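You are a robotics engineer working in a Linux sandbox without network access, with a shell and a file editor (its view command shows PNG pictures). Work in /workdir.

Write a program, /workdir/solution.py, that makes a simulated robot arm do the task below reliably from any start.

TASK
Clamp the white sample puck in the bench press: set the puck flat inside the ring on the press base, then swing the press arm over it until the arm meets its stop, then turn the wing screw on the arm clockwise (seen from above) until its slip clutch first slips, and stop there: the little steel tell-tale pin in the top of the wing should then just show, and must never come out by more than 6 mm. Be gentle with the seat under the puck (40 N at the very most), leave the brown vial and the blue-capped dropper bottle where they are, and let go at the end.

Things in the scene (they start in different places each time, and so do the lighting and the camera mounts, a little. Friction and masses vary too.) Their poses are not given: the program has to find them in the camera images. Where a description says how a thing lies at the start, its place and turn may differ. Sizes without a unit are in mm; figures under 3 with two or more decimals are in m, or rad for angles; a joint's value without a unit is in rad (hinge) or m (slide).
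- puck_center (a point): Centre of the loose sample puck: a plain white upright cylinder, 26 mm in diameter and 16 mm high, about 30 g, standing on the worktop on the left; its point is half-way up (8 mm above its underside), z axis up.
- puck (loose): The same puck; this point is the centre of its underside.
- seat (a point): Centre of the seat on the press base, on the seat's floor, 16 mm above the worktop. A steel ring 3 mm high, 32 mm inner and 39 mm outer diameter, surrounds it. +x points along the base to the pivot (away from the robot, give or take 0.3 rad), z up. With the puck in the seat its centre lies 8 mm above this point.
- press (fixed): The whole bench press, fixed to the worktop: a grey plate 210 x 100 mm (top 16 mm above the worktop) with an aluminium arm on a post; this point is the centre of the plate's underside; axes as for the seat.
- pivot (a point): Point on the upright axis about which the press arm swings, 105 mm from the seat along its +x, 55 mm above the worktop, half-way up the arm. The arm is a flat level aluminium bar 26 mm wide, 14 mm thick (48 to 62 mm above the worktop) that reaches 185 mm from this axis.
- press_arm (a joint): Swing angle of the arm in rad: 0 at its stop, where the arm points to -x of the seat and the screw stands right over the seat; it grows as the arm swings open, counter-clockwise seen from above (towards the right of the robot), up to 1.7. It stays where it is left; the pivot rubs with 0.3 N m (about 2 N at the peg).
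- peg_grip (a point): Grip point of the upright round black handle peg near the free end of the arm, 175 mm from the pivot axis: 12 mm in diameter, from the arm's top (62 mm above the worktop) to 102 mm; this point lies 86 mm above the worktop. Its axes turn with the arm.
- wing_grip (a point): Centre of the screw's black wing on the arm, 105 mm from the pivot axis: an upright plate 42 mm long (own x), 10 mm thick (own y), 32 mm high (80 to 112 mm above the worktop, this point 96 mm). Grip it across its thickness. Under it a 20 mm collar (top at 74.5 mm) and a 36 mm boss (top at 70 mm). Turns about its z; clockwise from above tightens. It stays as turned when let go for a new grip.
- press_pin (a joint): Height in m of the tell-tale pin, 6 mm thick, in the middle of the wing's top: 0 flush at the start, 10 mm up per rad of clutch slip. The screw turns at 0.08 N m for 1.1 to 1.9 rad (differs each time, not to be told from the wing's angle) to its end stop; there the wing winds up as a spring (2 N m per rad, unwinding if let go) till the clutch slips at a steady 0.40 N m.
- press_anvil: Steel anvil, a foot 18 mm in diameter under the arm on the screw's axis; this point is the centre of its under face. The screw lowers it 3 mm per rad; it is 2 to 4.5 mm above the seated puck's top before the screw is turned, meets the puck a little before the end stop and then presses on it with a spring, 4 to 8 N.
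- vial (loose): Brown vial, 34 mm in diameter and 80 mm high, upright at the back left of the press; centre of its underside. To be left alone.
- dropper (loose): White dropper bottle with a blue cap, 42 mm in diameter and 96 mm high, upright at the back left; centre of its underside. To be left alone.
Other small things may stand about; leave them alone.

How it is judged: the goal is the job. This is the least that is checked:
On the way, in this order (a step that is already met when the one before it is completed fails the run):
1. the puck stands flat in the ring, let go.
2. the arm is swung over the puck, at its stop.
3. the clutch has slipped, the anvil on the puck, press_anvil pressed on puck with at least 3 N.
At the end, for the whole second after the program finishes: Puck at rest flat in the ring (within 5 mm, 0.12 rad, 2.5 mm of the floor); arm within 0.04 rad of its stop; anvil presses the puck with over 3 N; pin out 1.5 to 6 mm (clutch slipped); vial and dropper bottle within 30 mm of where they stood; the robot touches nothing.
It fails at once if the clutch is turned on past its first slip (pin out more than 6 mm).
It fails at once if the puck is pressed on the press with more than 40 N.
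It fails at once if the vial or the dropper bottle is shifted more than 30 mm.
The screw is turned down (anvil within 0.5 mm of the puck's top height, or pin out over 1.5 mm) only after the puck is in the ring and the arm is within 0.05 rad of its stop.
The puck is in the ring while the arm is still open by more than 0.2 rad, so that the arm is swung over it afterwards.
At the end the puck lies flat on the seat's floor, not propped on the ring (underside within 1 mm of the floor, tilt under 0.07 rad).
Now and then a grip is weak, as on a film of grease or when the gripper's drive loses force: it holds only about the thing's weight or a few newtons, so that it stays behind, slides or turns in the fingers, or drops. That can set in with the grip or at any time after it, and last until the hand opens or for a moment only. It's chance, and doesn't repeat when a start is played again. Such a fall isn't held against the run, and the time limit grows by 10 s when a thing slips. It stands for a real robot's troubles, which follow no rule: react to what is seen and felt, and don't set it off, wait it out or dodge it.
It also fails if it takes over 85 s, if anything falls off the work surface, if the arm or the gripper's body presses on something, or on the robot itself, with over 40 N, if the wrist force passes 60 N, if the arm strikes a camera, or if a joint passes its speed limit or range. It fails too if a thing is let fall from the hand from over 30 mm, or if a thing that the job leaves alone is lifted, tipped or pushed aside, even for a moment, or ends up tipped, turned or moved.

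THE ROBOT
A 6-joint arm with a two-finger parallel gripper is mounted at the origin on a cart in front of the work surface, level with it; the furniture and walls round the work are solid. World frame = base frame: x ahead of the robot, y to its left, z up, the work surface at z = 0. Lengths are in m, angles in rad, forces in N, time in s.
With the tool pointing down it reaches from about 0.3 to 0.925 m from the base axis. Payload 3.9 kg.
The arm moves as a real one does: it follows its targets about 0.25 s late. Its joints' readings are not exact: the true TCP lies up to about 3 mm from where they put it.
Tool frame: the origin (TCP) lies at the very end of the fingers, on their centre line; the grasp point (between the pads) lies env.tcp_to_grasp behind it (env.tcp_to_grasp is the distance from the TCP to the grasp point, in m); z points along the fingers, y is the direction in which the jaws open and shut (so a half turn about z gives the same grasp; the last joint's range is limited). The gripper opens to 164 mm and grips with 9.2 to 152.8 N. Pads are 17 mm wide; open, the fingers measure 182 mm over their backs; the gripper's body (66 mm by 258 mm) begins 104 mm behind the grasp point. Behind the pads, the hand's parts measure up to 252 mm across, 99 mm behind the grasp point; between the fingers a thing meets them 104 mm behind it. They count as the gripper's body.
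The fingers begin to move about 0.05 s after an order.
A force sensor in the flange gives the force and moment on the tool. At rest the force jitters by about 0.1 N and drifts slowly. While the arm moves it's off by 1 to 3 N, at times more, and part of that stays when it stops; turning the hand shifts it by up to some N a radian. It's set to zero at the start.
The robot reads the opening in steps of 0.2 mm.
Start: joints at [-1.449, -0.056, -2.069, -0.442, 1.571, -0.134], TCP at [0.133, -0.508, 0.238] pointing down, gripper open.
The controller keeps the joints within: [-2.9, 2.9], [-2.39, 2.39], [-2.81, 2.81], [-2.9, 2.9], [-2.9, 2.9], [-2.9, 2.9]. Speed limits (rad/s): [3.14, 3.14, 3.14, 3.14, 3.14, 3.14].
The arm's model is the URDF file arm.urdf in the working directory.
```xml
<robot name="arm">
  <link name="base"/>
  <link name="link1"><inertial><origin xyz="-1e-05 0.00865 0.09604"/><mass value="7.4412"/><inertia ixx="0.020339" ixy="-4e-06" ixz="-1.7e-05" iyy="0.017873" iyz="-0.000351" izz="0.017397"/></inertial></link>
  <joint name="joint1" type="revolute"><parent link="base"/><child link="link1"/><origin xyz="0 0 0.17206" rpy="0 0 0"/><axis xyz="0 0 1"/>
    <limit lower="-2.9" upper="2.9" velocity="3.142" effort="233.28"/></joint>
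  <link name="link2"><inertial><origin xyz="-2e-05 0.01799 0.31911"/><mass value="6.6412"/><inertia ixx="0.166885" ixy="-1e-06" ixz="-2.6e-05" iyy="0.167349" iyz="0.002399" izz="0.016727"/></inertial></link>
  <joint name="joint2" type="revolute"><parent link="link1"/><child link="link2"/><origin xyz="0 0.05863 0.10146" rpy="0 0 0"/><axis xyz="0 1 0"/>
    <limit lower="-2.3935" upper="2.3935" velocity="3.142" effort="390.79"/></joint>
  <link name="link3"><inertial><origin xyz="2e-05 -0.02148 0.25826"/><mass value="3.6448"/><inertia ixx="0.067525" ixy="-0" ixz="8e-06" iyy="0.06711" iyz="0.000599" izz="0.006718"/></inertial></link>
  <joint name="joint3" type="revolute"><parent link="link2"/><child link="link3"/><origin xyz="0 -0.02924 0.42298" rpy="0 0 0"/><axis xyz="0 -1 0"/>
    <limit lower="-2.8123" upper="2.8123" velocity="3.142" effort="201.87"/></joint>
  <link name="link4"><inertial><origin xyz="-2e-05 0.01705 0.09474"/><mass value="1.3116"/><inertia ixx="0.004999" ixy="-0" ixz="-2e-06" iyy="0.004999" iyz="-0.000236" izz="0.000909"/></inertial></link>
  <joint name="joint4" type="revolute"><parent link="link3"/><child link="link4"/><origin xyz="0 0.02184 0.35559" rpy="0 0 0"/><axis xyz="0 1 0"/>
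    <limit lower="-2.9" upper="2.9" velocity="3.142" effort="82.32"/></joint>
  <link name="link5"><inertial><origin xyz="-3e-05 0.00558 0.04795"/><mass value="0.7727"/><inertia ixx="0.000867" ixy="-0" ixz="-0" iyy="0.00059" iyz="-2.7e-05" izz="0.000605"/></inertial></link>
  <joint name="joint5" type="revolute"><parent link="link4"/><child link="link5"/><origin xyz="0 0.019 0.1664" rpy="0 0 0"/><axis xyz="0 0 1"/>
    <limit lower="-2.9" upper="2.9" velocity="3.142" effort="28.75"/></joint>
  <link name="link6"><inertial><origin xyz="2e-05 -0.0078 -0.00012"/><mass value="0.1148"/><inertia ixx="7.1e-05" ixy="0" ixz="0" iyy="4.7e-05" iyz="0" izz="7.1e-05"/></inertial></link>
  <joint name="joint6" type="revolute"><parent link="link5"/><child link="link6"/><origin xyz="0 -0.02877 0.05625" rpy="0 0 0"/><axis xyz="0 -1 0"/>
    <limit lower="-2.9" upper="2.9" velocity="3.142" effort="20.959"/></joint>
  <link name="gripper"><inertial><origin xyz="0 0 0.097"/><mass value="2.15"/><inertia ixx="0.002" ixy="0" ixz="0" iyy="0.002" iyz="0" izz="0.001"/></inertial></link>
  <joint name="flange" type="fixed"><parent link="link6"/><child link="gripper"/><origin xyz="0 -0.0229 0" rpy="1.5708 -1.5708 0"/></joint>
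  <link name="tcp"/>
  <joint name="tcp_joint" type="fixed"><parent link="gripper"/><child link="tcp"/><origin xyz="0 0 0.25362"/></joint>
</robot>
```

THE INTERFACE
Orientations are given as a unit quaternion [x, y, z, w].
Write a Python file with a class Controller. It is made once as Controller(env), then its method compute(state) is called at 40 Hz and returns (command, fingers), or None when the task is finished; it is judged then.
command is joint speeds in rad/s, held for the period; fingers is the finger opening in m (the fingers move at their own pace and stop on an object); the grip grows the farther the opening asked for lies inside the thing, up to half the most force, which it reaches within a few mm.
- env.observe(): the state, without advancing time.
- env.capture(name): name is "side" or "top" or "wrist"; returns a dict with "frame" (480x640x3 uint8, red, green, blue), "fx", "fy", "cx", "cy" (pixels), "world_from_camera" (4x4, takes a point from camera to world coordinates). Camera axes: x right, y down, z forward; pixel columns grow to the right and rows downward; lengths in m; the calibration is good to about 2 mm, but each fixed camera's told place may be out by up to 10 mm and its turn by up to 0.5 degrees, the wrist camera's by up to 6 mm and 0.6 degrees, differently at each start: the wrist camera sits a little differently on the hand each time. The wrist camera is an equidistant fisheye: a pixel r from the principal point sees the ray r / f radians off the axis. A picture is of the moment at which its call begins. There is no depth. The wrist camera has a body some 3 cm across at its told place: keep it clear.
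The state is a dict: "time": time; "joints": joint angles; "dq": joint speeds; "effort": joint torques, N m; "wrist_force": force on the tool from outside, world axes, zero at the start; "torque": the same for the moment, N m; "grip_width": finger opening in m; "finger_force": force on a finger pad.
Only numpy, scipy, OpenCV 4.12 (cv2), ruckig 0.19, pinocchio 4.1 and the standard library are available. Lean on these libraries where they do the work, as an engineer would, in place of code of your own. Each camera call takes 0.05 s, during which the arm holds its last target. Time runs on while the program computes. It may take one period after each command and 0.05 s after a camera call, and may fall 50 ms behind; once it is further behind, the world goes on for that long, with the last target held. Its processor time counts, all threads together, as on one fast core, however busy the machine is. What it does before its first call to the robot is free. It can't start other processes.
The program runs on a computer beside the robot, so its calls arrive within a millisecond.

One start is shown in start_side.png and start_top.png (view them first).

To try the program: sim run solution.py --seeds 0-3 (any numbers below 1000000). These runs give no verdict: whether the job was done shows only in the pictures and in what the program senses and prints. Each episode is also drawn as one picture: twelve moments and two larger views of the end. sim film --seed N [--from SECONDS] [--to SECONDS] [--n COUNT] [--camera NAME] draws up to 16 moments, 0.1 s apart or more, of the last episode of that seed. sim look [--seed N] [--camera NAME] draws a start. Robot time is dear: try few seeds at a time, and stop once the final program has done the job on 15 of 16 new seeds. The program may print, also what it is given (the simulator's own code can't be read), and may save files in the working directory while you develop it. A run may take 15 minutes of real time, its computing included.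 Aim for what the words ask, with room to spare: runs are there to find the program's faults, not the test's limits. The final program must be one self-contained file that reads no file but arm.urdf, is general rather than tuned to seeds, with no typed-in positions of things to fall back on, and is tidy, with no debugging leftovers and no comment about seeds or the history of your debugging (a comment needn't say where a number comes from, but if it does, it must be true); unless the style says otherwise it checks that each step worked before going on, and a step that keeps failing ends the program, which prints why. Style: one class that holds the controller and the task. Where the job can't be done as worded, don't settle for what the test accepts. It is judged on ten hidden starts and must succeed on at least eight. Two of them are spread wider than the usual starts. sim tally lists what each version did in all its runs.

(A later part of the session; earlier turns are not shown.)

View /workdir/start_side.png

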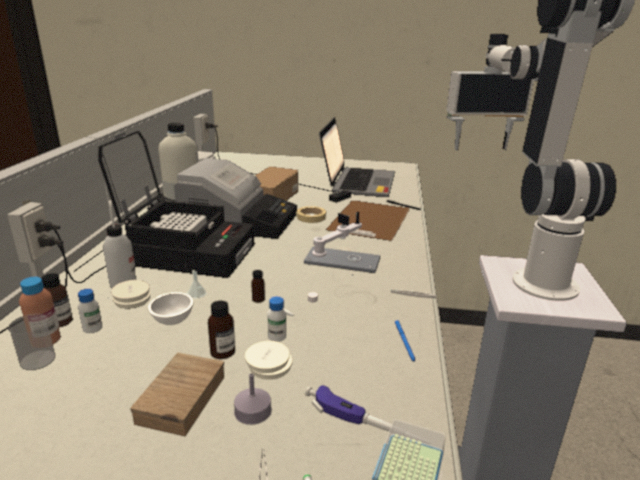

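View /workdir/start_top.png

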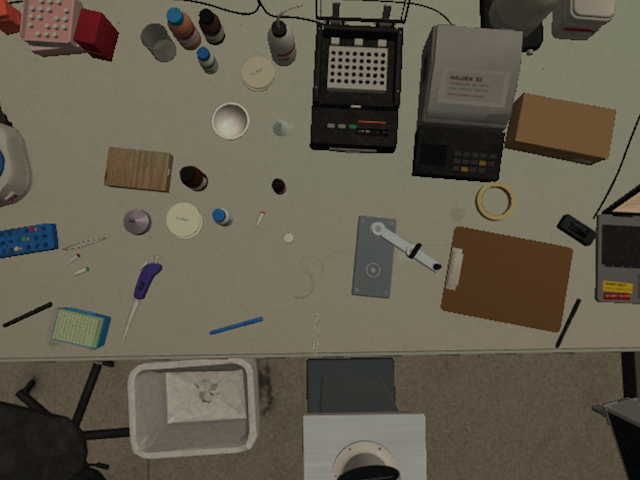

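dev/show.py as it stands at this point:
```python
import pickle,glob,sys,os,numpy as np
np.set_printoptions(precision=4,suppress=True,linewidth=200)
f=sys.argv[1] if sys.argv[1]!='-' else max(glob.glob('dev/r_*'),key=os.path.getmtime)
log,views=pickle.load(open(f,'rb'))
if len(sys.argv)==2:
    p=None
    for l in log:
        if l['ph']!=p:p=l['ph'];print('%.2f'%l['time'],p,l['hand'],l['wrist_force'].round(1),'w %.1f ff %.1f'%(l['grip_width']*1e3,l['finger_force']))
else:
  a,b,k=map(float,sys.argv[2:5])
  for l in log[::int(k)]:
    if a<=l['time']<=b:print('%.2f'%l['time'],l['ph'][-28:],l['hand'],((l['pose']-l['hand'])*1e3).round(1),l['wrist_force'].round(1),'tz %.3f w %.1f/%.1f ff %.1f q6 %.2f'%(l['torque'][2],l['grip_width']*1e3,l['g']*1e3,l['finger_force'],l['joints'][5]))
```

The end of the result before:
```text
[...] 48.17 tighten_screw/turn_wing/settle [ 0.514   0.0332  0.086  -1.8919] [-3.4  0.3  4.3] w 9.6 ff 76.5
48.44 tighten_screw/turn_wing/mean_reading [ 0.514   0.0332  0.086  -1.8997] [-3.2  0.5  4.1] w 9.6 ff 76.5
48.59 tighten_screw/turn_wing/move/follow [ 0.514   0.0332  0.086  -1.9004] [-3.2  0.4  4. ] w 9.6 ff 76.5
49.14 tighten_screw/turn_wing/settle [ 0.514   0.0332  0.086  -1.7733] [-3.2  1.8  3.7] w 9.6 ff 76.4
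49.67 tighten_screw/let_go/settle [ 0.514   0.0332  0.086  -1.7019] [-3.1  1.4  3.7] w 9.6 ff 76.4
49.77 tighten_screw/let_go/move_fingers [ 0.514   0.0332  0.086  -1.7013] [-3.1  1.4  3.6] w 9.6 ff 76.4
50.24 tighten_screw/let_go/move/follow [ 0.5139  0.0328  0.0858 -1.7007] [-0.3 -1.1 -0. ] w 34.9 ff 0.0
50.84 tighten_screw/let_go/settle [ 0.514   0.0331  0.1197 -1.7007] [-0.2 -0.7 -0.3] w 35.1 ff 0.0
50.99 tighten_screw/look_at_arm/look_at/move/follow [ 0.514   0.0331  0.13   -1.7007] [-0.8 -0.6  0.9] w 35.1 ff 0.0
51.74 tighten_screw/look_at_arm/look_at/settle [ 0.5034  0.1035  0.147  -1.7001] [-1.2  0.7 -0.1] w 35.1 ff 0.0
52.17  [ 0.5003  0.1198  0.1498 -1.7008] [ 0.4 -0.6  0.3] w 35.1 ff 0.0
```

```bash
cd /workdir; python3 dev/show.py - 17.4 18.1 1;  python3 dev/show.py - 24.3 27.4 4; python3 dev/show.py - 35.4 37.3 4; python3 dev/show.py - 43.3 50.3 4
cat > dev/v.py <<'E'
import pickle,glob,sys,os,numpy as np,cv2
f=sys.argv[1] if sys.argv[1]!='-' else max(glob.glob('dev/r_*'),key=os.path.getmtime)
log,views=pickle.load(open(f,'rb'))
ims=[v['frame'][:340,:,::-1] for v in views[2:]][-12:]
while len(ims)%3:ims.append(ims[0]*0)
cv2.imwrite('dev/m.png',np.vstack([np.hstack(ims[i:i+3]) for i in range(0,len(ims),3)]))
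E
python3 dev/v.py -
```

View /workdir/dev/m.png

View /workdir/pics/film_4_2.png

```text
17.42 _puck/place_puck/move/follow [0.514  0.033  0.0244 1.3636] [-0.   0.  -1.3 -0.1] [-3.8  2.8 -0.5] tz 0.030 w 23.8/23.0 ff 33.5 q6 -1.44
17.44 _puck/place_puck/move/follow [0.514  0.033  0.0243 1.3636] [-0.   0.  -1.3 -0.1] [-3.9  2.6 -0.9] tz 0.027 w 23.8/23.0 ff 33.5 q6 -1.44
17.47 _puck/place_puck/move/follow [0.514  0.033  0.0242 1.3636] [-0.   0.  -1.3 -0.1] [-3.9  2.6 -0.9] tz 0.031 w 23.8/23.0 ff 33.5 q6 -1.44
17.49 _puck/place_puck/move/follow [0.514  0.033  0.024  1.3636] [-0.   0.  -1.3 -0.1] [-3.5  2.5 -0.8] tz 0.021 w 23.8/23.0 ff 33.5 q6 -1.44
17.52 _puck/place_puck/move/follow [0.514  0.033  0.0239 1.3636] [-0.   0.  -1.3 -0.1] [-3.5  2.6 -0.5] tz 0.025 w 23.8/23.0 ff 33.5 q6 -1.44
17.54 _puck/place_puck/move/follow [0.514  0.033  0.0238 1.3636] [-0.   0.  -1.3 -0.1] [-3.5  2.8 -0.6] tz 0.028 w 23.8/23.0 ff 33.5 q6 -1.44
17.57 _puck/place_puck/move/follow [0.514  0.033  0.0237 1.3636] [-0.   0.  -1.3 -0.1] [-3.6  2.7 -0.6] tz 0.024 w 23.8/23.0 ff 33.5 q6 -1.44
17.59 _puck/place_puck/move/follow [0.514  0.033  0.0235 1.3636] [-0.   0.  -1.3 -0.1] [-3.3  2.6 -0.6] tz 0.025 w 23.8/23.0 ff 33.5 q6 -1.44
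17.62 _puck/place_puck/move/follow [0.514  0.033  0.0234 1.3636] [-0.   0.  -1.3 -0.1] [-3.5  2.5 -0.4] tz 0.022 w 23.8/23.0 ff 33.5 q6 -1.44
17.64 _puck/place_puck/move/follow [0.514  0.033  0.0233 1.3636] [-0.   0.  -1.3 -0.1] [-3.7  2.5 -0.5] tz 0.025 w 23.8/23.0 ff 33.5 q6 -1.44
17.67 _puck/place_puck/move/follow [0.514  0.033  0.0232 1.3636] [-0.   0.  -1.3 -0.1] [-3.7  2.5 -0.6] tz 0.023 w 23.8/23.0 ff 33.5 q6 -1.44
17.69 seat_puck/let_go/settle [0.514  0.033  0.0231 1.3636] [0. 0. 0. 0.] [-4.4  2.6  3.2] tz 0.022 w 23.8/23.0 ff 33.6 q6 -1.44
17.72 seat_puck/let_go/settle [0.5142 0.033  0.0231 1.3636] [-0.1  0.   0.   0. ] [-4.7  2.6  4.2] tz 0.024 w 23.8/23.0 ff 33.6 q6 -1.44
17.74 seat_puck/let_go/settle [0.5143 0.033  0.0231 1.3636] [-0.3  0.   0.  -0. ] [-5.   2.5  5.9] tz 0.029 w 23.8/23.0 ff 33.6 q6 -1.44
17.77 seat_puck/let_go/settle [0.5144 0.033  0.0231 1.3636] [-0.4  0.   0.   0. ] [-5.3  2.9  7. ] tz 0.024 w 23.8/23.0 ff 33.6 q6 -1.44
17.79 eat_puck/let_go/move_fingers [0.5145 0.033  0.0231 1.3636] [-0.5  0.   0.   0. ] [-5.4  2.8  6.9] tz 0.033 w 23.8/45.0 ff 33.6 q6 -1.44
17.82 eat_puck/let_go/move_fingers [0.5145 0.033  0.0231 1.3636] [-0.5  0.   0.   0. ] [-5.2  2.7  6.3] tz 0.026 w 23.8/45.0 ff 33.6 q6 -1.44
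17.84 eat_puck/let_go/move_fingers [0.5145 0.033  0.0231 1.3636] [-0.5  0.   0.   0. ] [-5.5  3.   6.6] tz 0.026 w 23.8/45.0 ff 33.6 q6 -1.44
17.87 eat_puck/let_go/move_fingers [0.5145 0.033  0.0231 1.3636] [-0.4  0.   0.1  0. ] [-3.   2.9  0.1] tz 0.020 w 24.8/45.0 ff 0.0 q6 -1.44
17.89 eat_puck/let_go/move_fingers [0.5144 0.033  0.023  1.3636] [-0.3  0.   0.1  0. ] [-4.   3.1 -0. ] tz 0.032 w 27.0/45.0 ff 0.0 q6 -1.44
17.92 eat_puck/let_go/move_fingers [0.5143 0.033  0.023  1.3636] [-0.3  0.   0.1  0. ] [-3.8  2.5 -0.1] tz 0.023 w 29.7/45.0 ff 0.0 q6 -1.44
17.94 eat_puck/let_go/move_fingers [0.5143 0.033  0.0229 1.3636] [-0.2  0.   0.2  0. ] [-3.6  2.6 -0.1] tz 0.022 w 33.0/45.0 ff 0.0 q6 -1.44
17.97 eat_puck/let_go/move_fingers [0.5142 0.033  0.0229 1.3636] [-0.1  0.   0.3  0. ] [-3.6  2.8 -0.2] tz 0.013 w 36.4/45.0 ff 0.0 q6 -1.44
17.99 eat_puck/let_go/move_fingers [0.5141 0.033  0.0228 1.3636] [-0.   0.   0.3  0. ] [-3.9  2.9  0.1] tz 0.025 w 39.8/45.0 ff 0.0 q6 -1.44
18.02 eat_puck/let_go/move_fingers [0.514  0.033  0.0227 1.3636] [ 0.  -0.   0.4  0. ] [-3.7  2.5  0.1] tz 0.025 w 41.9/45.0 ff 0.0 q6 -1.44
18.04 eat_puck/let_go/move_fingers [0.5139 0.033  0.0227 1.3636] [ 0.1 -0.   0.4  0. ] [-3.8  2.4  0. ] tz 0.029 w 43.2/45.0 ff 0.0 q6 -1.44
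18.07 eat_puck/let_go/move_fingers [0.5139 0.033  0.0227 1.3636] [ 0.2 -0.   0.5  0. ] [-3.5  2.6  0.3] tz 0.026 w 43.9/45.0 ff 0.0 q6 -1.44
18.09 eat_puck/let_go/move_fingers [0.5138 0.033  0.0226 1.3636] [ 0.2 -0.   0.5  0. ] [-3.4  2.7  0.2] tz 0.023 w 44.3/45.0 ff 0.0 q6 -1.44
24.34 close_arm/grasp/move_fingers [ 0.5265 -0.1385  0.078   1.0294] [ 0.  -0.  -0.  -0.1] [-3.9  3.3  2.4] tz 0.021 w 10.7/10.0 ff 29.0 q6 -1.42
24.44 arm/force_guard/mean_reading [ 0.5265 -0.1385  0.078   1.0294] [ 0.  -0.  -0.  -0.1] [-3.9  3.3  2.3] tz 0.027 w 10.7/10.0 ff 31.2 q6 -1.42
24.54 arm/force_guard/mean_reading [ 0.5265 -0.1385  0.078   1.0294] [ 0.  -0.  -0.  -0.1] [-3.9  3.5  2.4] tz 0.032 w 10.7/10.0 ff 31.2 q6 -1.42
24.64 close_arm/swing_arm/follow [ 0.5265 -0.1385  0.078   1.0294] [-0.1  0.  -0.  -0.6] [-4.7  3.4  3.6] tz 0.025 w 10.7/10.0 ff 31.2 q6 -1.42
24.74 close_arm/swing_arm/follow [ 0.5265 -0.1385  0.078   1.0294] [-1.   0.6 -0.  -7.1] [-4.6  3.5  3.6] tz 0.025 w 10.7/10.0 ff 31.2 q6 -1.42
24.84 close_arm/swing_arm/follow [ 0.5265 -0.1385  0.078   1.0281] [ -3.4   2.1  -0.  -22. ] [-2.9  2.8  3.6] tz 0.025 w 10.7/10.0 ff 31.3 q6 -1.41
24.94 close_arm/swing_arm/follow [ 0.5261 -0.1383  0.078   1.0225] [ -6.9   4.4   0.  -42.7] [0.4 4.1 4.3] tz 0.050 w 10.7/10.0 ff 31.3 q6 -1.41
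25.04 close_arm/swing_arm/follow [ 0.5242 -0.1372  0.078   1.0095] [-10.2   6.9   0.  -65.8] [0.5 5.2 3.4] tz 0.043 w 10.7/10.0 ff 31.3 q6 -1.40
25.14 close_arm/swing_arm/follow [ 0.5209 -0.1351  0.078   0.9882] [-13.    9.4   0.  -88.3] [0.9 4.2 3.6] tz 0.040 w 10.7/10.0 ff 31.3 q6 -1.37
25.24 close_arm/swing_arm/follow [ 0.5165 -0.1321  0.078   0.9581] [ -14.6   11.5   -0.  -103.1] [0.4 3.  3.4] tz 0.039 w 10.7/10.0 ff 31.3 q6 -1.34
25.34 close_arm/swing_arm/follow [ 0.5112 -0.1283  0.078   0.9208] [ -15.1   13.    -0.  -110.9] [-0.5  1.7  2.9] tz 0.044 w 10.7/10.0 ff 31.3 q6 -1.30
25.44 close_arm/swing_arm/follow [ 0.5055 -0.1238  0.078   0.8794] [ -15.    14.1   -0.  -114.4] [-1.1  2.3  3.7] tz 0.028 w 10.7/10.0 ff 31.3 q6 -1.26
25.54 close_arm/swing_arm/follow [ 0.4997 -0.1189  0.0781  0.8359] [ -14.6   15.    -0.1 -116. ] [-1.3  1.7  4.6] tz 0.041 w 10.7/10.0 ff 31.3 q6 -1.21
25.64 close_arm/swing_arm/follow [ 0.4941 -0.1137  0.0781  0.7916] [ -14.    15.8   -0.1 -116.6] [-1.   2.3  4.9] tz 0.041 w 10.7/10.0 ff 31.3 q6 -1.16
25.74 close_arm/swing_arm/follow [ 0.4886 -0.1082  0.0781  0.7468] [ -13.3   16.5   -0.1 -116.9] [-0.7  1.9  5.5] tz 0.056 w 10.7/10.0 ff 31.3 q6 -1.11
25.84 close_arm/swing_arm/follow [ 0.4834 -0.1024  0.0781  0.7019] [ -12.6   17.2   -0.1 -117. ] [-1.7  1.3  4.6] tz 0.042 w 10.7/10.0 ff 31.3 q6 -1.05
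25.94 close_arm/swing_arm/follow [ 0.4784 -0.0964  0.0781  0.6569] [ -11.8   17.8   -0.1 -117. ] [-1.8  0.7  5.2] tz 0.044 w 10.7/10.0 ff 31.3 q6 -1.00
26.04 close_arm/swing_arm/follow [ 0.4738 -0.0901  0.0781  0.6119] [ -11.1   18.4   -0.1 -117. ] [-2.4  0.9  5.5] tz 0.056 w 10.7/10.0 ff 31.3 q6 -0.95
26.14 close_arm/swing_arm/follow [ 0.4694 -0.0837  0.0781  0.5669] [ -10.2   19.    -0.1 -117. ] [-2.9  0.6  6.2] tz 0.059 w 10.7/10.0 ff 31.3 q6 -0.89
26.24 close_arm/swing_arm/follow [ 0.4653 -0.0771  0.0781  0.5219] [  -9.4   19.6   -0.1 -116.9] [-3.5  0.2  6.4] tz 0.054 w 10.7/10.0 ff 31.3 q6 -0.83
26.34 close_arm/swing_arm/follow [ 0.4615 -0.0703  0.0781  0.4768] [  -8.5   20.1   -0.1 -116.9] [-3.7  0.   7.6] tz 0.061 w 10.7/10.0 ff 31.3 q6 -0.78
26.44 close_arm/swing_arm/follow [ 0.458  -0.0634  0.0781  0.4318] [  -7.7   20.6   -0.1 -116.9] [-4.  -0.3  8.7] tz 0.069 w 10.7/10.0 ff 31.3 q6 -0.72
26.54 close_arm/swing_arm/follow [ 0.4548 -0.0563  0.0781  0.3868] [  -6.8   21.    -0.1 -116.8] [-5.9 -1.8  9.5] tz 0.061 w 10.7/10.0 ff 31.3 q6 -0.66
26.64 close_arm/swing_arm/follow [ 0.452  -0.0491  0.0781  0.3418] [  -5.8   21.5   -0.1 -116.8] [-6.5 -1.4 11.6] tz 0.068 w 10.7/10.0 ff 31.3 q6 -0.60
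26.74 close_arm/swing_arm/follow [ 0.4494 -0.0417  0.0781  0.2967] [  -4.9   21.8   -0.1 -116.8] [-8.3 -1.6 13.2] tz 0.069 w 10.7/10.0 ff 31.3 q6 -0.54
26.84 close_arm/swing_arm/follow [ 0.4472 -0.0343  0.0781  0.2517] [  -3.9   22.2   -0.1 -116.8] [-10.4  -1.7  16.1] tz 0.075 w 10.7/10.0 ff 31.3 q6 -0.48
26.94 close_arm/swing_arm/follow [ 0.4454 -0.0267  0.0781  0.2067] [  -3.    22.4   -0.1 -116.8] [-12.8  -1.   17.7] tz 0.084 w 10.7/10.0 ff 31.3 q6 -0.42
27.04 close_arm/swing_arm/follow [ 0.4439 -0.0191  0.0781  0.1617] [  -2.    22.7   -0.1 -116.8] [-15.2  -1.4  21.5] tz 0.086 w 10.7/10.0 ff 31.3 q6 -0.36
27.14 close_arm/let_go/settle [ 0.4427 -0.0113  0.0781  0.1168] [ 0.3 -1.9  0.  11.2] [-18.1  -1.1  24.1] tz 0.083 w 10.7/10.0 ff 31.3 q6 -0.30
27.24 lose_arm/let_go/move_fingers [ 0.442  -0.0052  0.0781  0.0817] [ 1.  -8.1  0.  46.3] [-16.9   3.2  23.5] tz 0.058 w 10.7/35.0 ff 31.3 q6 -0.25
27.34 lose_arm/let_go/move_fingers [ 0.442  -0.0066  0.078   0.0952] [ 0.9 -6.7  0.1 32.8] [-1.7  3.5 -1.1] tz -0.032 w 13.9/35.0 ff 0.0 q6 -0.27
35.49 close_arm/swing_arm/follow [ 0.4446  0.0431  0.078  -0.1822] [ 0.1  0.3  0.  -1.2] [-0.6  0.2  4.4] tz 0.001 w 10.7/10.0 ff 31.3 q6 0.12
35.59 close_arm/swing_arm/follow [ 0.4446  0.0431  0.078  -0.1823] [ 0.1  0.7  0.  -3.5] [-0.9  0.2  4.3] tz 0.000 w 10.7/10.0 ff 31.3 q6 0.12
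35.69 close_arm/swing_arm/follow [ 0.4446  0.0433  0.078  -0.1833] [ 0.2  0.9  0.  -5.1] [-0.4  0.3  4.2] tz 0.007 w 10.7/10.0 ff 31.3 q6 0.12
35.79 close_arm/swing_arm/follow [ 0.4447  0.0436  0.078  -0.185 ] [ 0.2  1.   0.  -5.9] [-0.4  0.6  4.7] tz 0.012 w 10.7/10.0 ff 31.3 q6 0.12
35.89 close_arm/swing_arm/follow [ 0.4447  0.044   0.078  -0.1871] [ 0.2  1.1  0.  -6.3] [-0.5  0.4  4.5] tz 0.009 w 10.7/10.0 ff 31.3 q6 0.13
35.99 close_arm/swing_arm/follow [ 0.4448  0.0444  0.078  -0.1894] [ 0.2  1.1  0.  -6.5] [-0.3  0.6  4.5] tz 0.013 w 10.7/10.0 ff 31.3 q6 0.13
36.09 close_arm/swing_arm/follow [ 0.4449  0.0448  0.078  -0.1918] [ 0.2  1.1  0.  -6.6] [-1.2  0.9  4.3] tz -0.005 w 10.7/10.0 ff 31.3 q6 0.13
36.19 close_arm/swing_arm/follow [ 0.445   0.0452  0.078  -0.1943] [ 0.2  1.1  0.  -6.6] [-1.3  0.8  4.7] tz -0.003 w 10.7/10.0 ff 31.3 q6 0.14
36.29 close_arm/swing_arm/follow [ 0.4451  0.0457  0.078  -0.1968] [ 0.2  1.1  0.  -6.6] [-1.5  0.8  4.6] tz -0.009 w 10.7/10.0 ff 31.3 q6 0.14
36.39 close_arm/swing_arm/follow [ 0.4452  0.0461  0.078  -0.1993] [ 0.2  1.1  0.  -6.6] [-1.7  0.9  4.3] tz -0.010 w 10.7/10.0 ff 31.3 q6 0.14
36.49 close_arm/swing_arm/follow [ 0.4452  0.0465  0.078  -0.2018] [ 0.2  1.1  0.  -6.6] [-2.1  0.6  4.7] tz -0.006 w 10.7/10.0 ff 31.3 q6 0.15
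36.59 close_arm/swing_arm/follow [ 0.4453  0.0469  0.078  -0.2043] [ 0.2  1.1  0.  -6.6] [-1.5  0.2  4.6] tz -0.005 w 10.7/10.0 ff 31.3 q6 0.15
36.69 close_arm/swing_arm/follow [ 0.4454  0.0474  0.078  -0.2068] [ 0.3  1.1  0.  -6.6] [-2.   0.3  5. ] tz -0.004 w 10.7/10.0 ff 31.3 q6 0.16
36.79 close_arm/swing_arm/follow [ 0.4455  0.0478  0.078  -0.2093] [ 0.3  1.1  0.  -6.6] [-0.9  0.6  4.6] tz 0.001 w 10.7/10.0 ff 31.3 q6 0.16
36.89 close_arm/swing_arm/follow [ 0.4456  0.0482  0.078  -0.2118] [ 0.3  1.1  0.  -6.6] [-1.2  0.1  4.5] tz -0.000 w 10.7/10.0 ff 31.3 q6 0.16
36.99 close_arm/let_go/settle [ 0.4456  0.0484  0.078  -0.2145] [0. 0. 0. 0.] [-3.6 -2.9  7.2] tz 0.013 w 10.7/10.0 ff 31.4 q6 0.17
37.09 lose_arm/let_go/move_fingers [ 0.4456  0.0484  0.0779 -0.2168] [-0.   0.   0.   2.4] [-4.9 -3.6  9. ] tz 0.039 w 10.7/35.0 ff 31.4 q6 0.17
37.19 lose_arm/let_go/move_fingers [ 0.4456  0.0489  0.0778 -0.2169] [ 0.1 -0.6  0.1  2.4] [ 0.2  1.6 -0.3] tz 0.006 w 13.9/35.0 ff 0.0 q6 0.17
37.29 lose_arm/let_go/move_fingers [ 0.4455  0.0493  0.0777 -0.2156] [ 0.1 -0.9  0.2  1.1] [0.1 2.2 0.2] tz -0.007 w 27.0/35.0 ff 0.0 q6 0.17
43.34 ten_screw/grasp/move_fingers [ 0.514   0.0334  0.0861 -0.0787] [-0.  -0.2 -0.1 -0.1] [-2.   5.7  1.1] tz 0.002 w 9.6/4.0 ff 76.5 q6 0.01
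43.44 ten_screw/grasp/move_fingers [ 0.514   0.0333  0.0861 -0.0788] [-0.  -0.1 -0.1 -0. ] [-1.7  2.8  1.2] tz -0.021 w 9.6/4.0 ff 76.4 q6 0.01
43.54 screw/turn_wing/mean_reading [ 0.514   0.0333  0.0861 -0.0788] [-0.  -0.1 -0.1 -0. ] [-1.7  2.5  1.2] tz -0.018 w 9.6/4.0 ff 76.4 q6 0.01
43.64 tighten_screw/turn_wing [ 0.514   0.0333  0.086  -0.0788] [-0.  -0.1 -0.  -3.8] [-1.9  2.8  1.9] tz -0.012 w 9.6/4.0 ff 76.4 q6 0.01
43.74 tighten_screw/turn_wing [ 0.514   0.0333  0.086  -0.0788] [ -0.   -0.1  -0.  -26.3] [-2.1  3.1  2.2] tz -0.018 w 9.6/4.0 ff 76.4 q6 0.01
43.84 tighten_screw/turn_wing [ 0.514   0.0333  0.086  -0.0832] [ -0.   -0.1  -0.  -63.1] [-1.9  3.4  2.3] tz -0.005 w 9.6/4.0 ff 76.4 q6 0.01
43.94 tighten_screw/turn_wing [ 0.514   0.0333  0.086  -0.1005] [ -0.   -0.1  -0.  -90.8] [-1.9  3.1  1.9] tz 0.034 w 9.6/4.0 ff 76.4 q6 0.03
44.04 tighten_screw/turn_wing [ 0.514   0.0333  0.086  -0.1305] [  -0.    -0.1   -0.  -105.8] [-1.9  3.4  2.2] tz 0.079 w 9.6/4.0 ff 76.4 q6 0.06
44.14 tighten_screw/turn_wing [ 0.514   0.0333  0.086  -0.1682] [  -0.    -0.1   -0.  -113.1] [-1.6  3.3  2.2] tz 0.064 w 9.6/4.0 ff 76.4 q6 0.10
44.24 tighten_screw/turn_wing [ 0.514   0.0332  0.086  -0.21  ] [  -0.    -0.1   -0.  -116.3] [-1.9  3.9  2.5] tz 0.065 w 9.6/4.0 ff 76.4 q6 0.14
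44.34 tighten_screw/turn_wing [ 0.514   0.0332  0.086  -0.2535] [  -0.    -0.1   -0.  -117.8] [-1.5  3.6  2.6] tz 0.069 w 9.6/4.0 ff 76.4 q6 0.18
44.44 tighten_screw/turn_wing [ 0.514   0.0332  0.086  -0.2979] [  -0.    -0.1   -0.  -118.4] [-2.   3.2  3.1] tz 0.057 w 9.6/4.0 ff 76.4 q6 0.23
44.54 tighten_screw/turn_wing [ 0.514   0.0332  0.086  -0.3427] [  -0.    -0.1   -0.  -118.6] [-2.1  3.   2.4] tz 0.072 w 9.6/4.0 ff 76.4 q6 0.27
44.64 tighten_screw/turn_wing [ 0.514   0.0332  0.086  -0.3876] [  -0.    -0.1   -0.  -118.7] [-1.7  3.5  2.6] tz 0.069 w 9.6/4.0 ff 76.4 q6 0.32
44.74 tighten_screw/turn_wing [ 0.514   0.0332  0.086  -0.4325] [  -0.    -0.1   -0.  -118.8] [-2.   3.4  2.5] tz 0.062 w 9.6/4.0 ff 76.4 q6 0.36
44.84 tighten_screw/turn_wing [ 0.514   0.0332  0.086  -0.4775] [  -0.    -0.1   -0.  -118.8] [-2.   3.2  2.5] tz 0.069 w 9.6/4.0 ff 76.4 q6 0.41
44.94 tighten_screw/turn_wing [ 0.514   0.0332  0.086  -0.5225] [  -0.    -0.1   -0.  -118.8] [-2.   1.8  2.7] tz 0.076 w 9.6/4.0 ff 76.4 q6 0.45
45.04 tighten_screw/turn_wing [ 0.514   0.0332  0.086  -0.5675] [  -0.    -0.1   -0.  -118.8] [-1.8  2.8  2.9] tz 0.067 w 9.6/4.0 ff 76.4 q6 0.50
45.14 tighten_screw/turn_wing [ 0.514   0.0332  0.086  -0.6125] [  -0.    -0.1   -0.  -118.8] [-1.7  2.9  2.7] tz 0.068 w 9.6/4.0 ff 76.4 q6 0.54
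45.24 tighten_screw/turn_wing [ 0.514   0.0332  0.086  -0.6575] [  -0.    -0.1   -0.  -118.8] [-2.2  2.5  2.8] tz 0.071 w 9.6/4.0 ff 76.4 q6 0.59
45.34 tighten_screw/turn_wing [ 0.514   0.0332  0.086  -0.7025] [  -0.    -0.1   -0.  -118.8] [-2.1  2.5  3.2] tz 0.078 w 9.6/4.0 ff 76.4 q6 0.63
45.44 tighten_screw/turn_wing [ 0.514   0.0332  0.086  -0.7475] [  -0.    -0.1   -0.  -118.8] [-1.7  2.2  2.7] tz 0.083 w 9.6/4.0 ff 76.4 q6 0.68
45.54 tighten_screw/turn_wing [ 0.514   0.0332  0.086  -0.7925] [  -0.    -0.1   -0.  -118.8] [-1.2  1.5  2.6] tz 0.086 w 9.6/4.0 ff 76.4 q6 0.72
45.64 tighten_screw/turn_wing [ 0.514   0.0332  0.086  -0.8375] [  -0.    -0.1   -0.  -118.8] [-1.7  1.3  2.9] tz 0.085 w 9.6/4.0 ff 76.4 q6 0.77
45.74 tighten_screw/turn_wing [ 0.514   0.0332  0.086  -0.8825] [  -0.    -0.1   -0.  -118.8] [-1.5  1.5  2.2] tz 0.083 w 9.6/4.0 ff 76.4 q6 0.81
45.84 tighten_screw/turn_wing [ 0.514   0.0332  0.086  -0.9275] [  -0.    -0.1   -0.  -118.8] [-2.4  2.6  2.8] tz 0.071 w 9.6/4.0 ff 76.4 q6 0.86
45.94 tighten_screw/turn_wing [ 0.514   0.0332  0.086  -0.9725] [  -0.    -0.1   -0.  -118.8] [-2.   2.4  2.9] tz 0.068 w 9.6/4.0 ff 76.4 q6 0.90
46.04 tighten_screw/turn_wing [ 0.514   0.0332  0.086  -1.0175] [  -0.    -0.1   -0.  -118.8] [-1.6  0.8  2.9] tz 0.097 w 9.6/4.0 ff 76.4 q6 0.95
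46.14 tighten_screw/turn_wing [ 0.514   0.0332  0.086  -1.0624] [  -0.    -0.    -0.  -118.9] [-2.4  1.2  3.3] tz 0.095 w 9.6/4.0 ff 76.4 q6 0.99
46.24 tighten_screw/turn_wing [ 0.514   0.0332  0.086  -1.1074] [  -0.    -0.    -0.  -118.9] [-2.1  1.   2.8] tz 0.105 w 9.6/4.0 ff 76.4 q6 1.04
46.34 tighten_screw/turn_wing [ 0.514   0.0332  0.086  -1.1524] [  -0.    -0.    -0.  -118.9] [-2.2  1.5  2.8] tz 0.101 w 9.6/4.0 ff 76.4 q6 1.08
46.44 tighten_screw/turn_wing [ 0.514   0.0332  0.086  -1.1974] [  -0.    -0.    -0.  -118.9] [-2.9  0.9  4. ] tz 0.113 w 9.6/4.0 ff 76.4 q6 1.13
46.54 tighten_screw/turn_wing [ 0.514   0.0332  0.086  -1.2424] [  -0.    -0.    -0.  -118.9] [-2.6  1.5  2.6] tz 0.117 w 9.6/4.0 ff 76.4 q6 1.17
46.64 tighten_screw/turn_wing [ 0.514   0.0332  0.086  -1.2874] [  -0.    -0.    -0.  -118.9] [-2.7  1.2  2.6] tz 0.113 w 9.6/4.0 ff 76.4 q6 1.22
46.74 tighten_screw/turn_wing [ 0.514   0.0332  0.086  -1.3324] [  -0.    -0.    -0.  -118.9] [-3.5  0.9  3.3] tz 0.115 w 9.6/4.0 ff 76.4 q6 1.26
46.84 tighten_screw/turn_wing [ 0.514   0.0332  0.086  -1.3774] [  -0.    -0.    -0.  -118.9] [-2.8  0.9  3.8] tz 0.119 w 9.6/4.0 ff 76.4 q6 1.31
46.94 tighten_screw/turn_wing [ 0.514   0.0332  0.086  -1.4224] [  -0.    -0.    -0.  -118.9] [-2.2  0.   3.4] tz 0.135 w 9.6/4.0 ff 76.4 q6 1.35
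47.04 tighten_screw/turn_wing [ 0.514   0.0332  0.086  -1.4673] [  -0.   -0.   -0. -119.] [-2.3  0.8  3.6] tz 0.192 w 9.6/4.0 ff 76.4 q6 1.39
47.14 tighten_screw/turn_wing [ 0.514   0.0332  0.086  -1.512 ] [  -0.    -0.    -0.  -119.3] [-3.6  0.4  2.8] tz 0.281 w 9.6/4.0 ff 76.4 q6 1.44
47.24 tighten_screw/turn_wing [ 0.514   0.0332  0.086  -1.5568] [  -0.    -0.    -0.  -119.5] [-3.6  0.6  3.6] tz 0.364 w 9.6/4.0 ff 76.5 q6 1.48
47.34 tighten_screw/turn_wing [ 0.514   0.0332  0.086  -1.6016] [  -0.    -0.1   -0.  -119.7] [-3.3 -0.5  3.8] tz 0.435 w 9.6/4.0 ff 76.5 q6 1.53
47.44 tighten_screw/turn_wing [ 0.514   0.0332  0.086  -1.6466] [  -0.    -0.    -0.  -119.7] [-3.6  0.3  4.1] tz 0.430 w 9.6/4.0 ff 76.5 q6 1.57
47.54 tighten_screw/turn_wing [ 0.514   0.0332  0.086  -1.6916] [  -0.    -0.1   -0.  -119.7] [-3.5  0.1  4.2] tz 0.434 w 9.6/4.0 ff 76.5 q6 1.62
47.64 tighten_screw/turn_wing [ 0.514   0.0332  0.086  -1.7366] [  -0.    -0.1   -0.  -119.7] [-3.8  0.4  3.8] tz 0.428 w 9.6/4.0 ff 76.5 q6 1.66
47.74 tighten_screw/turn_wing [ 0.514   0.0332  0.086  -1.7816] [  -0.    -0.1   -0.  -105.2] [-4.  -0.1  4.1] tz 0.436 w 9.6/4.0 ff 76.5 q6 1.71
47.84 tighten_screw/turn_wing [ 0.514   0.0332  0.086  -1.8249] [ -0.   -0.1  -0.  -71.5] [-3.7  0.5  4.6] tz 0.417 w 9.6/4.0 ff 76.5 q6 1.75
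47.94 tighten_screw/turn_wing [ 0.514   0.0332  0.086  -1.858 ] [ -0.   -0.1  -0.  -41.4] [-3.3  0.5  4. ] tz 0.418 w 9.6/4.0 ff 76.5 q6 1.79
48.04 tighten_screw/turn_wing [ 0.514   0.0332  0.086  -1.8788] [ -0.   -0.1  -0.  -21.6] [-3.4  0.4  4.4] tz 0.433 w 9.6/4.0 ff 76.5 q6 1.81
48.14 tighten_screw/turn_wing [ 0.514   0.0332  0.086  -1.8901] [ -0.   -0.1  -0.  -10.6] [-3.3  0.3  4. ] tz 0.432 w 9.6/4.0 ff 76.5 q6 1.82
48.24 ghten_screw/turn_wing/settle [ 0.514   0.0332  0.086  -1.8957] [-0. -0. -0. -5.] [-3.3  0.3  4. ] tz 0.435 w 9.6/4.0 ff 76.5 q6 1.82
48.34 ghten_screw/turn_wing/settle [ 0.514   0.0332  0.086  -1.8984] [-0.  -0.  -0.  -2.3] [-3.1  0.5  4.1] tz 0.427 w 9.6/4.0 ff 76.5 q6 1.83
48.44 screw/turn_wing/mean_reading [ 0.514   0.0332  0.086  -1.8997] [-0. -0. -0. -1.] [-3.2  0.5  4.1] tz 0.426 w 9.6/4.0 ff 76.5 q6 1.83
48.54 screw/turn_wing/mean_reading [ 0.514   0.0332  0.086  -1.9002] [-0.  -0.  -0.  -0.5] [-3.3  0.3  4.2] tz 0.432 w 9.6/4.0 ff 76.5 q6 1.83
48.64 _screw/turn_wing/move/follow [ 0.514   0.0332  0.086  -1.9005] [-0.  -0.  -0.   2.6] [-3.2  0.5  4.4] tz 0.428 w 9.6/4.0 ff 76.5 q6 1.83
48.74 _screw/turn_wing/move/follow [ 0.514   0.0332  0.086  -1.9005] [-0.  -0.  -0.  34.6] [-3.5  0.5  4. ] tz 0.424 w 9.6/4.0 ff 76.5 q6 1.83
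48.84 _screw/turn_wing/move/follow [ 0.514   0.0332  0.086  -1.8957] [-0.  -0.  -0.  97.2] [-3.6  0.7  4.1] tz 0.404 w 9.6/4.0 ff 76.5 q6 1.82
48.94 _screw/turn_wing/move/follow [ 0.514   0.0332  0.086  -1.8702] [ -0.   -0.   -0.  137.9] [-3.4  1.5  4.3] tz 0.334 w 9.6/4.0 ff 76.5 q6 1.80
49.04 _screw/turn_wing/move/follow [ 0.514   0.0332  0.086  -1.8241] [ -0.   -0.   -0.  121.2] [-3.6  1.1  3.7] tz 0.228 w 9.6/4.0 ff 76.4 q6 1.75
49.14 ghten_screw/turn_wing/settle [ 0.514   0.0332  0.086  -1.7733] [-0.  -0.  -0.  72.6] [-3.2  1.8  3.7] tz 0.145 w 9.6/4.0 ff 76.4 q6 1.70
49.24 ghten_screw/turn_wing/settle [ 0.514   0.0332  0.086  -1.7372] [-0.  -0.  -0.  36.5] [-3.7  1.   4. ] tz 0.094 w 9.6/4.0 ff 76.4 q6 1.66
49.34 ghten_screw/turn_wing/settle [ 0.514   0.0332  0.086  -1.7177] [-0. -0. -0. 17.] [-3.6  1.6  3.6] tz 0.062 w 9.6/4.0 ff 76.4 q6 1.65
49.44 ghten_screw/turn_wing/settle [ 0.514   0.0332  0.086  -1.7083] [-0.  -0.  -0.   7.6] [-3.1  1.   3.4] tz 0.049 w 9.6/4.0 ff 76.4 q6 1.64
49.54 ghten_screw/turn_wing/settle [ 0.514   0.0332  0.086  -1.7041] [-0.  -0.  -0.   3.4] [-2.9  0.9  3.7] tz 0.048 w 9.6/4.0 ff 76.4 q6 1.63
49.64 ghten_screw/turn_wing/settle [ 0.514   0.0332  0.086  -1.7022] [-0.  -0.  -0.   1.5] [-3.   1.   3.8] tz 0.047 w 9.6/4.0 ff 76.4 q6 1.63
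49.74 tighten_screw/let_go/settle [ 0.514   0.0332  0.086  -1.7014] [-0.  -0.  -0.   0.7] [-3.3  1.4  3.8] tz 0.051 w 9.6/4.0 ff 76.4 q6 1.63
49.84 en_screw/let_go/move_fingers [ 0.514   0.0331  0.086  -1.7011] [0.  0.1 0.  0.4] [-0.4 -1.  -0. ] tz 0.013 w 10.7/35.0 ff 0.0 q6 1.63
49.94 en_screw/let_go/move_fingers [ 0.5139  0.0328  0.0858 -1.7009] [0.1 0.3 0.2 0.2] [-0.7 -1.  -0.2] tz 0.021 w 22.3/35.0 ff 0.0 q6 1.63
50.04 en_screw/let_go/move_fingers [ 0.5139  0.0328  0.0858 -1.7008] [0.1 0.3 0.2 0.1] [-0.4 -1.1 -0.2] tz 0.016 w 33.0/35.0 ff 0.0 q6 1.63
50.14 en_screw/let_go/move_fingers [ 0.5139  0.0328  0.0858 -1.7007] [0.1 0.3 0.2 0. ] [-0.4 -1.1 -0.3] tz 0.020 w 34.7/35.0 ff 0.0 q6 1.63
50.24 ten_screw/let_go/move/follow [ 0.5139  0.0328  0.0858 -1.7007] [0.1 0.3 0.2 0. ] [-0.3 -1.1 -0. ] tz 0.007 w 34.9/35.0 ff 0.0 q6 1.63
```

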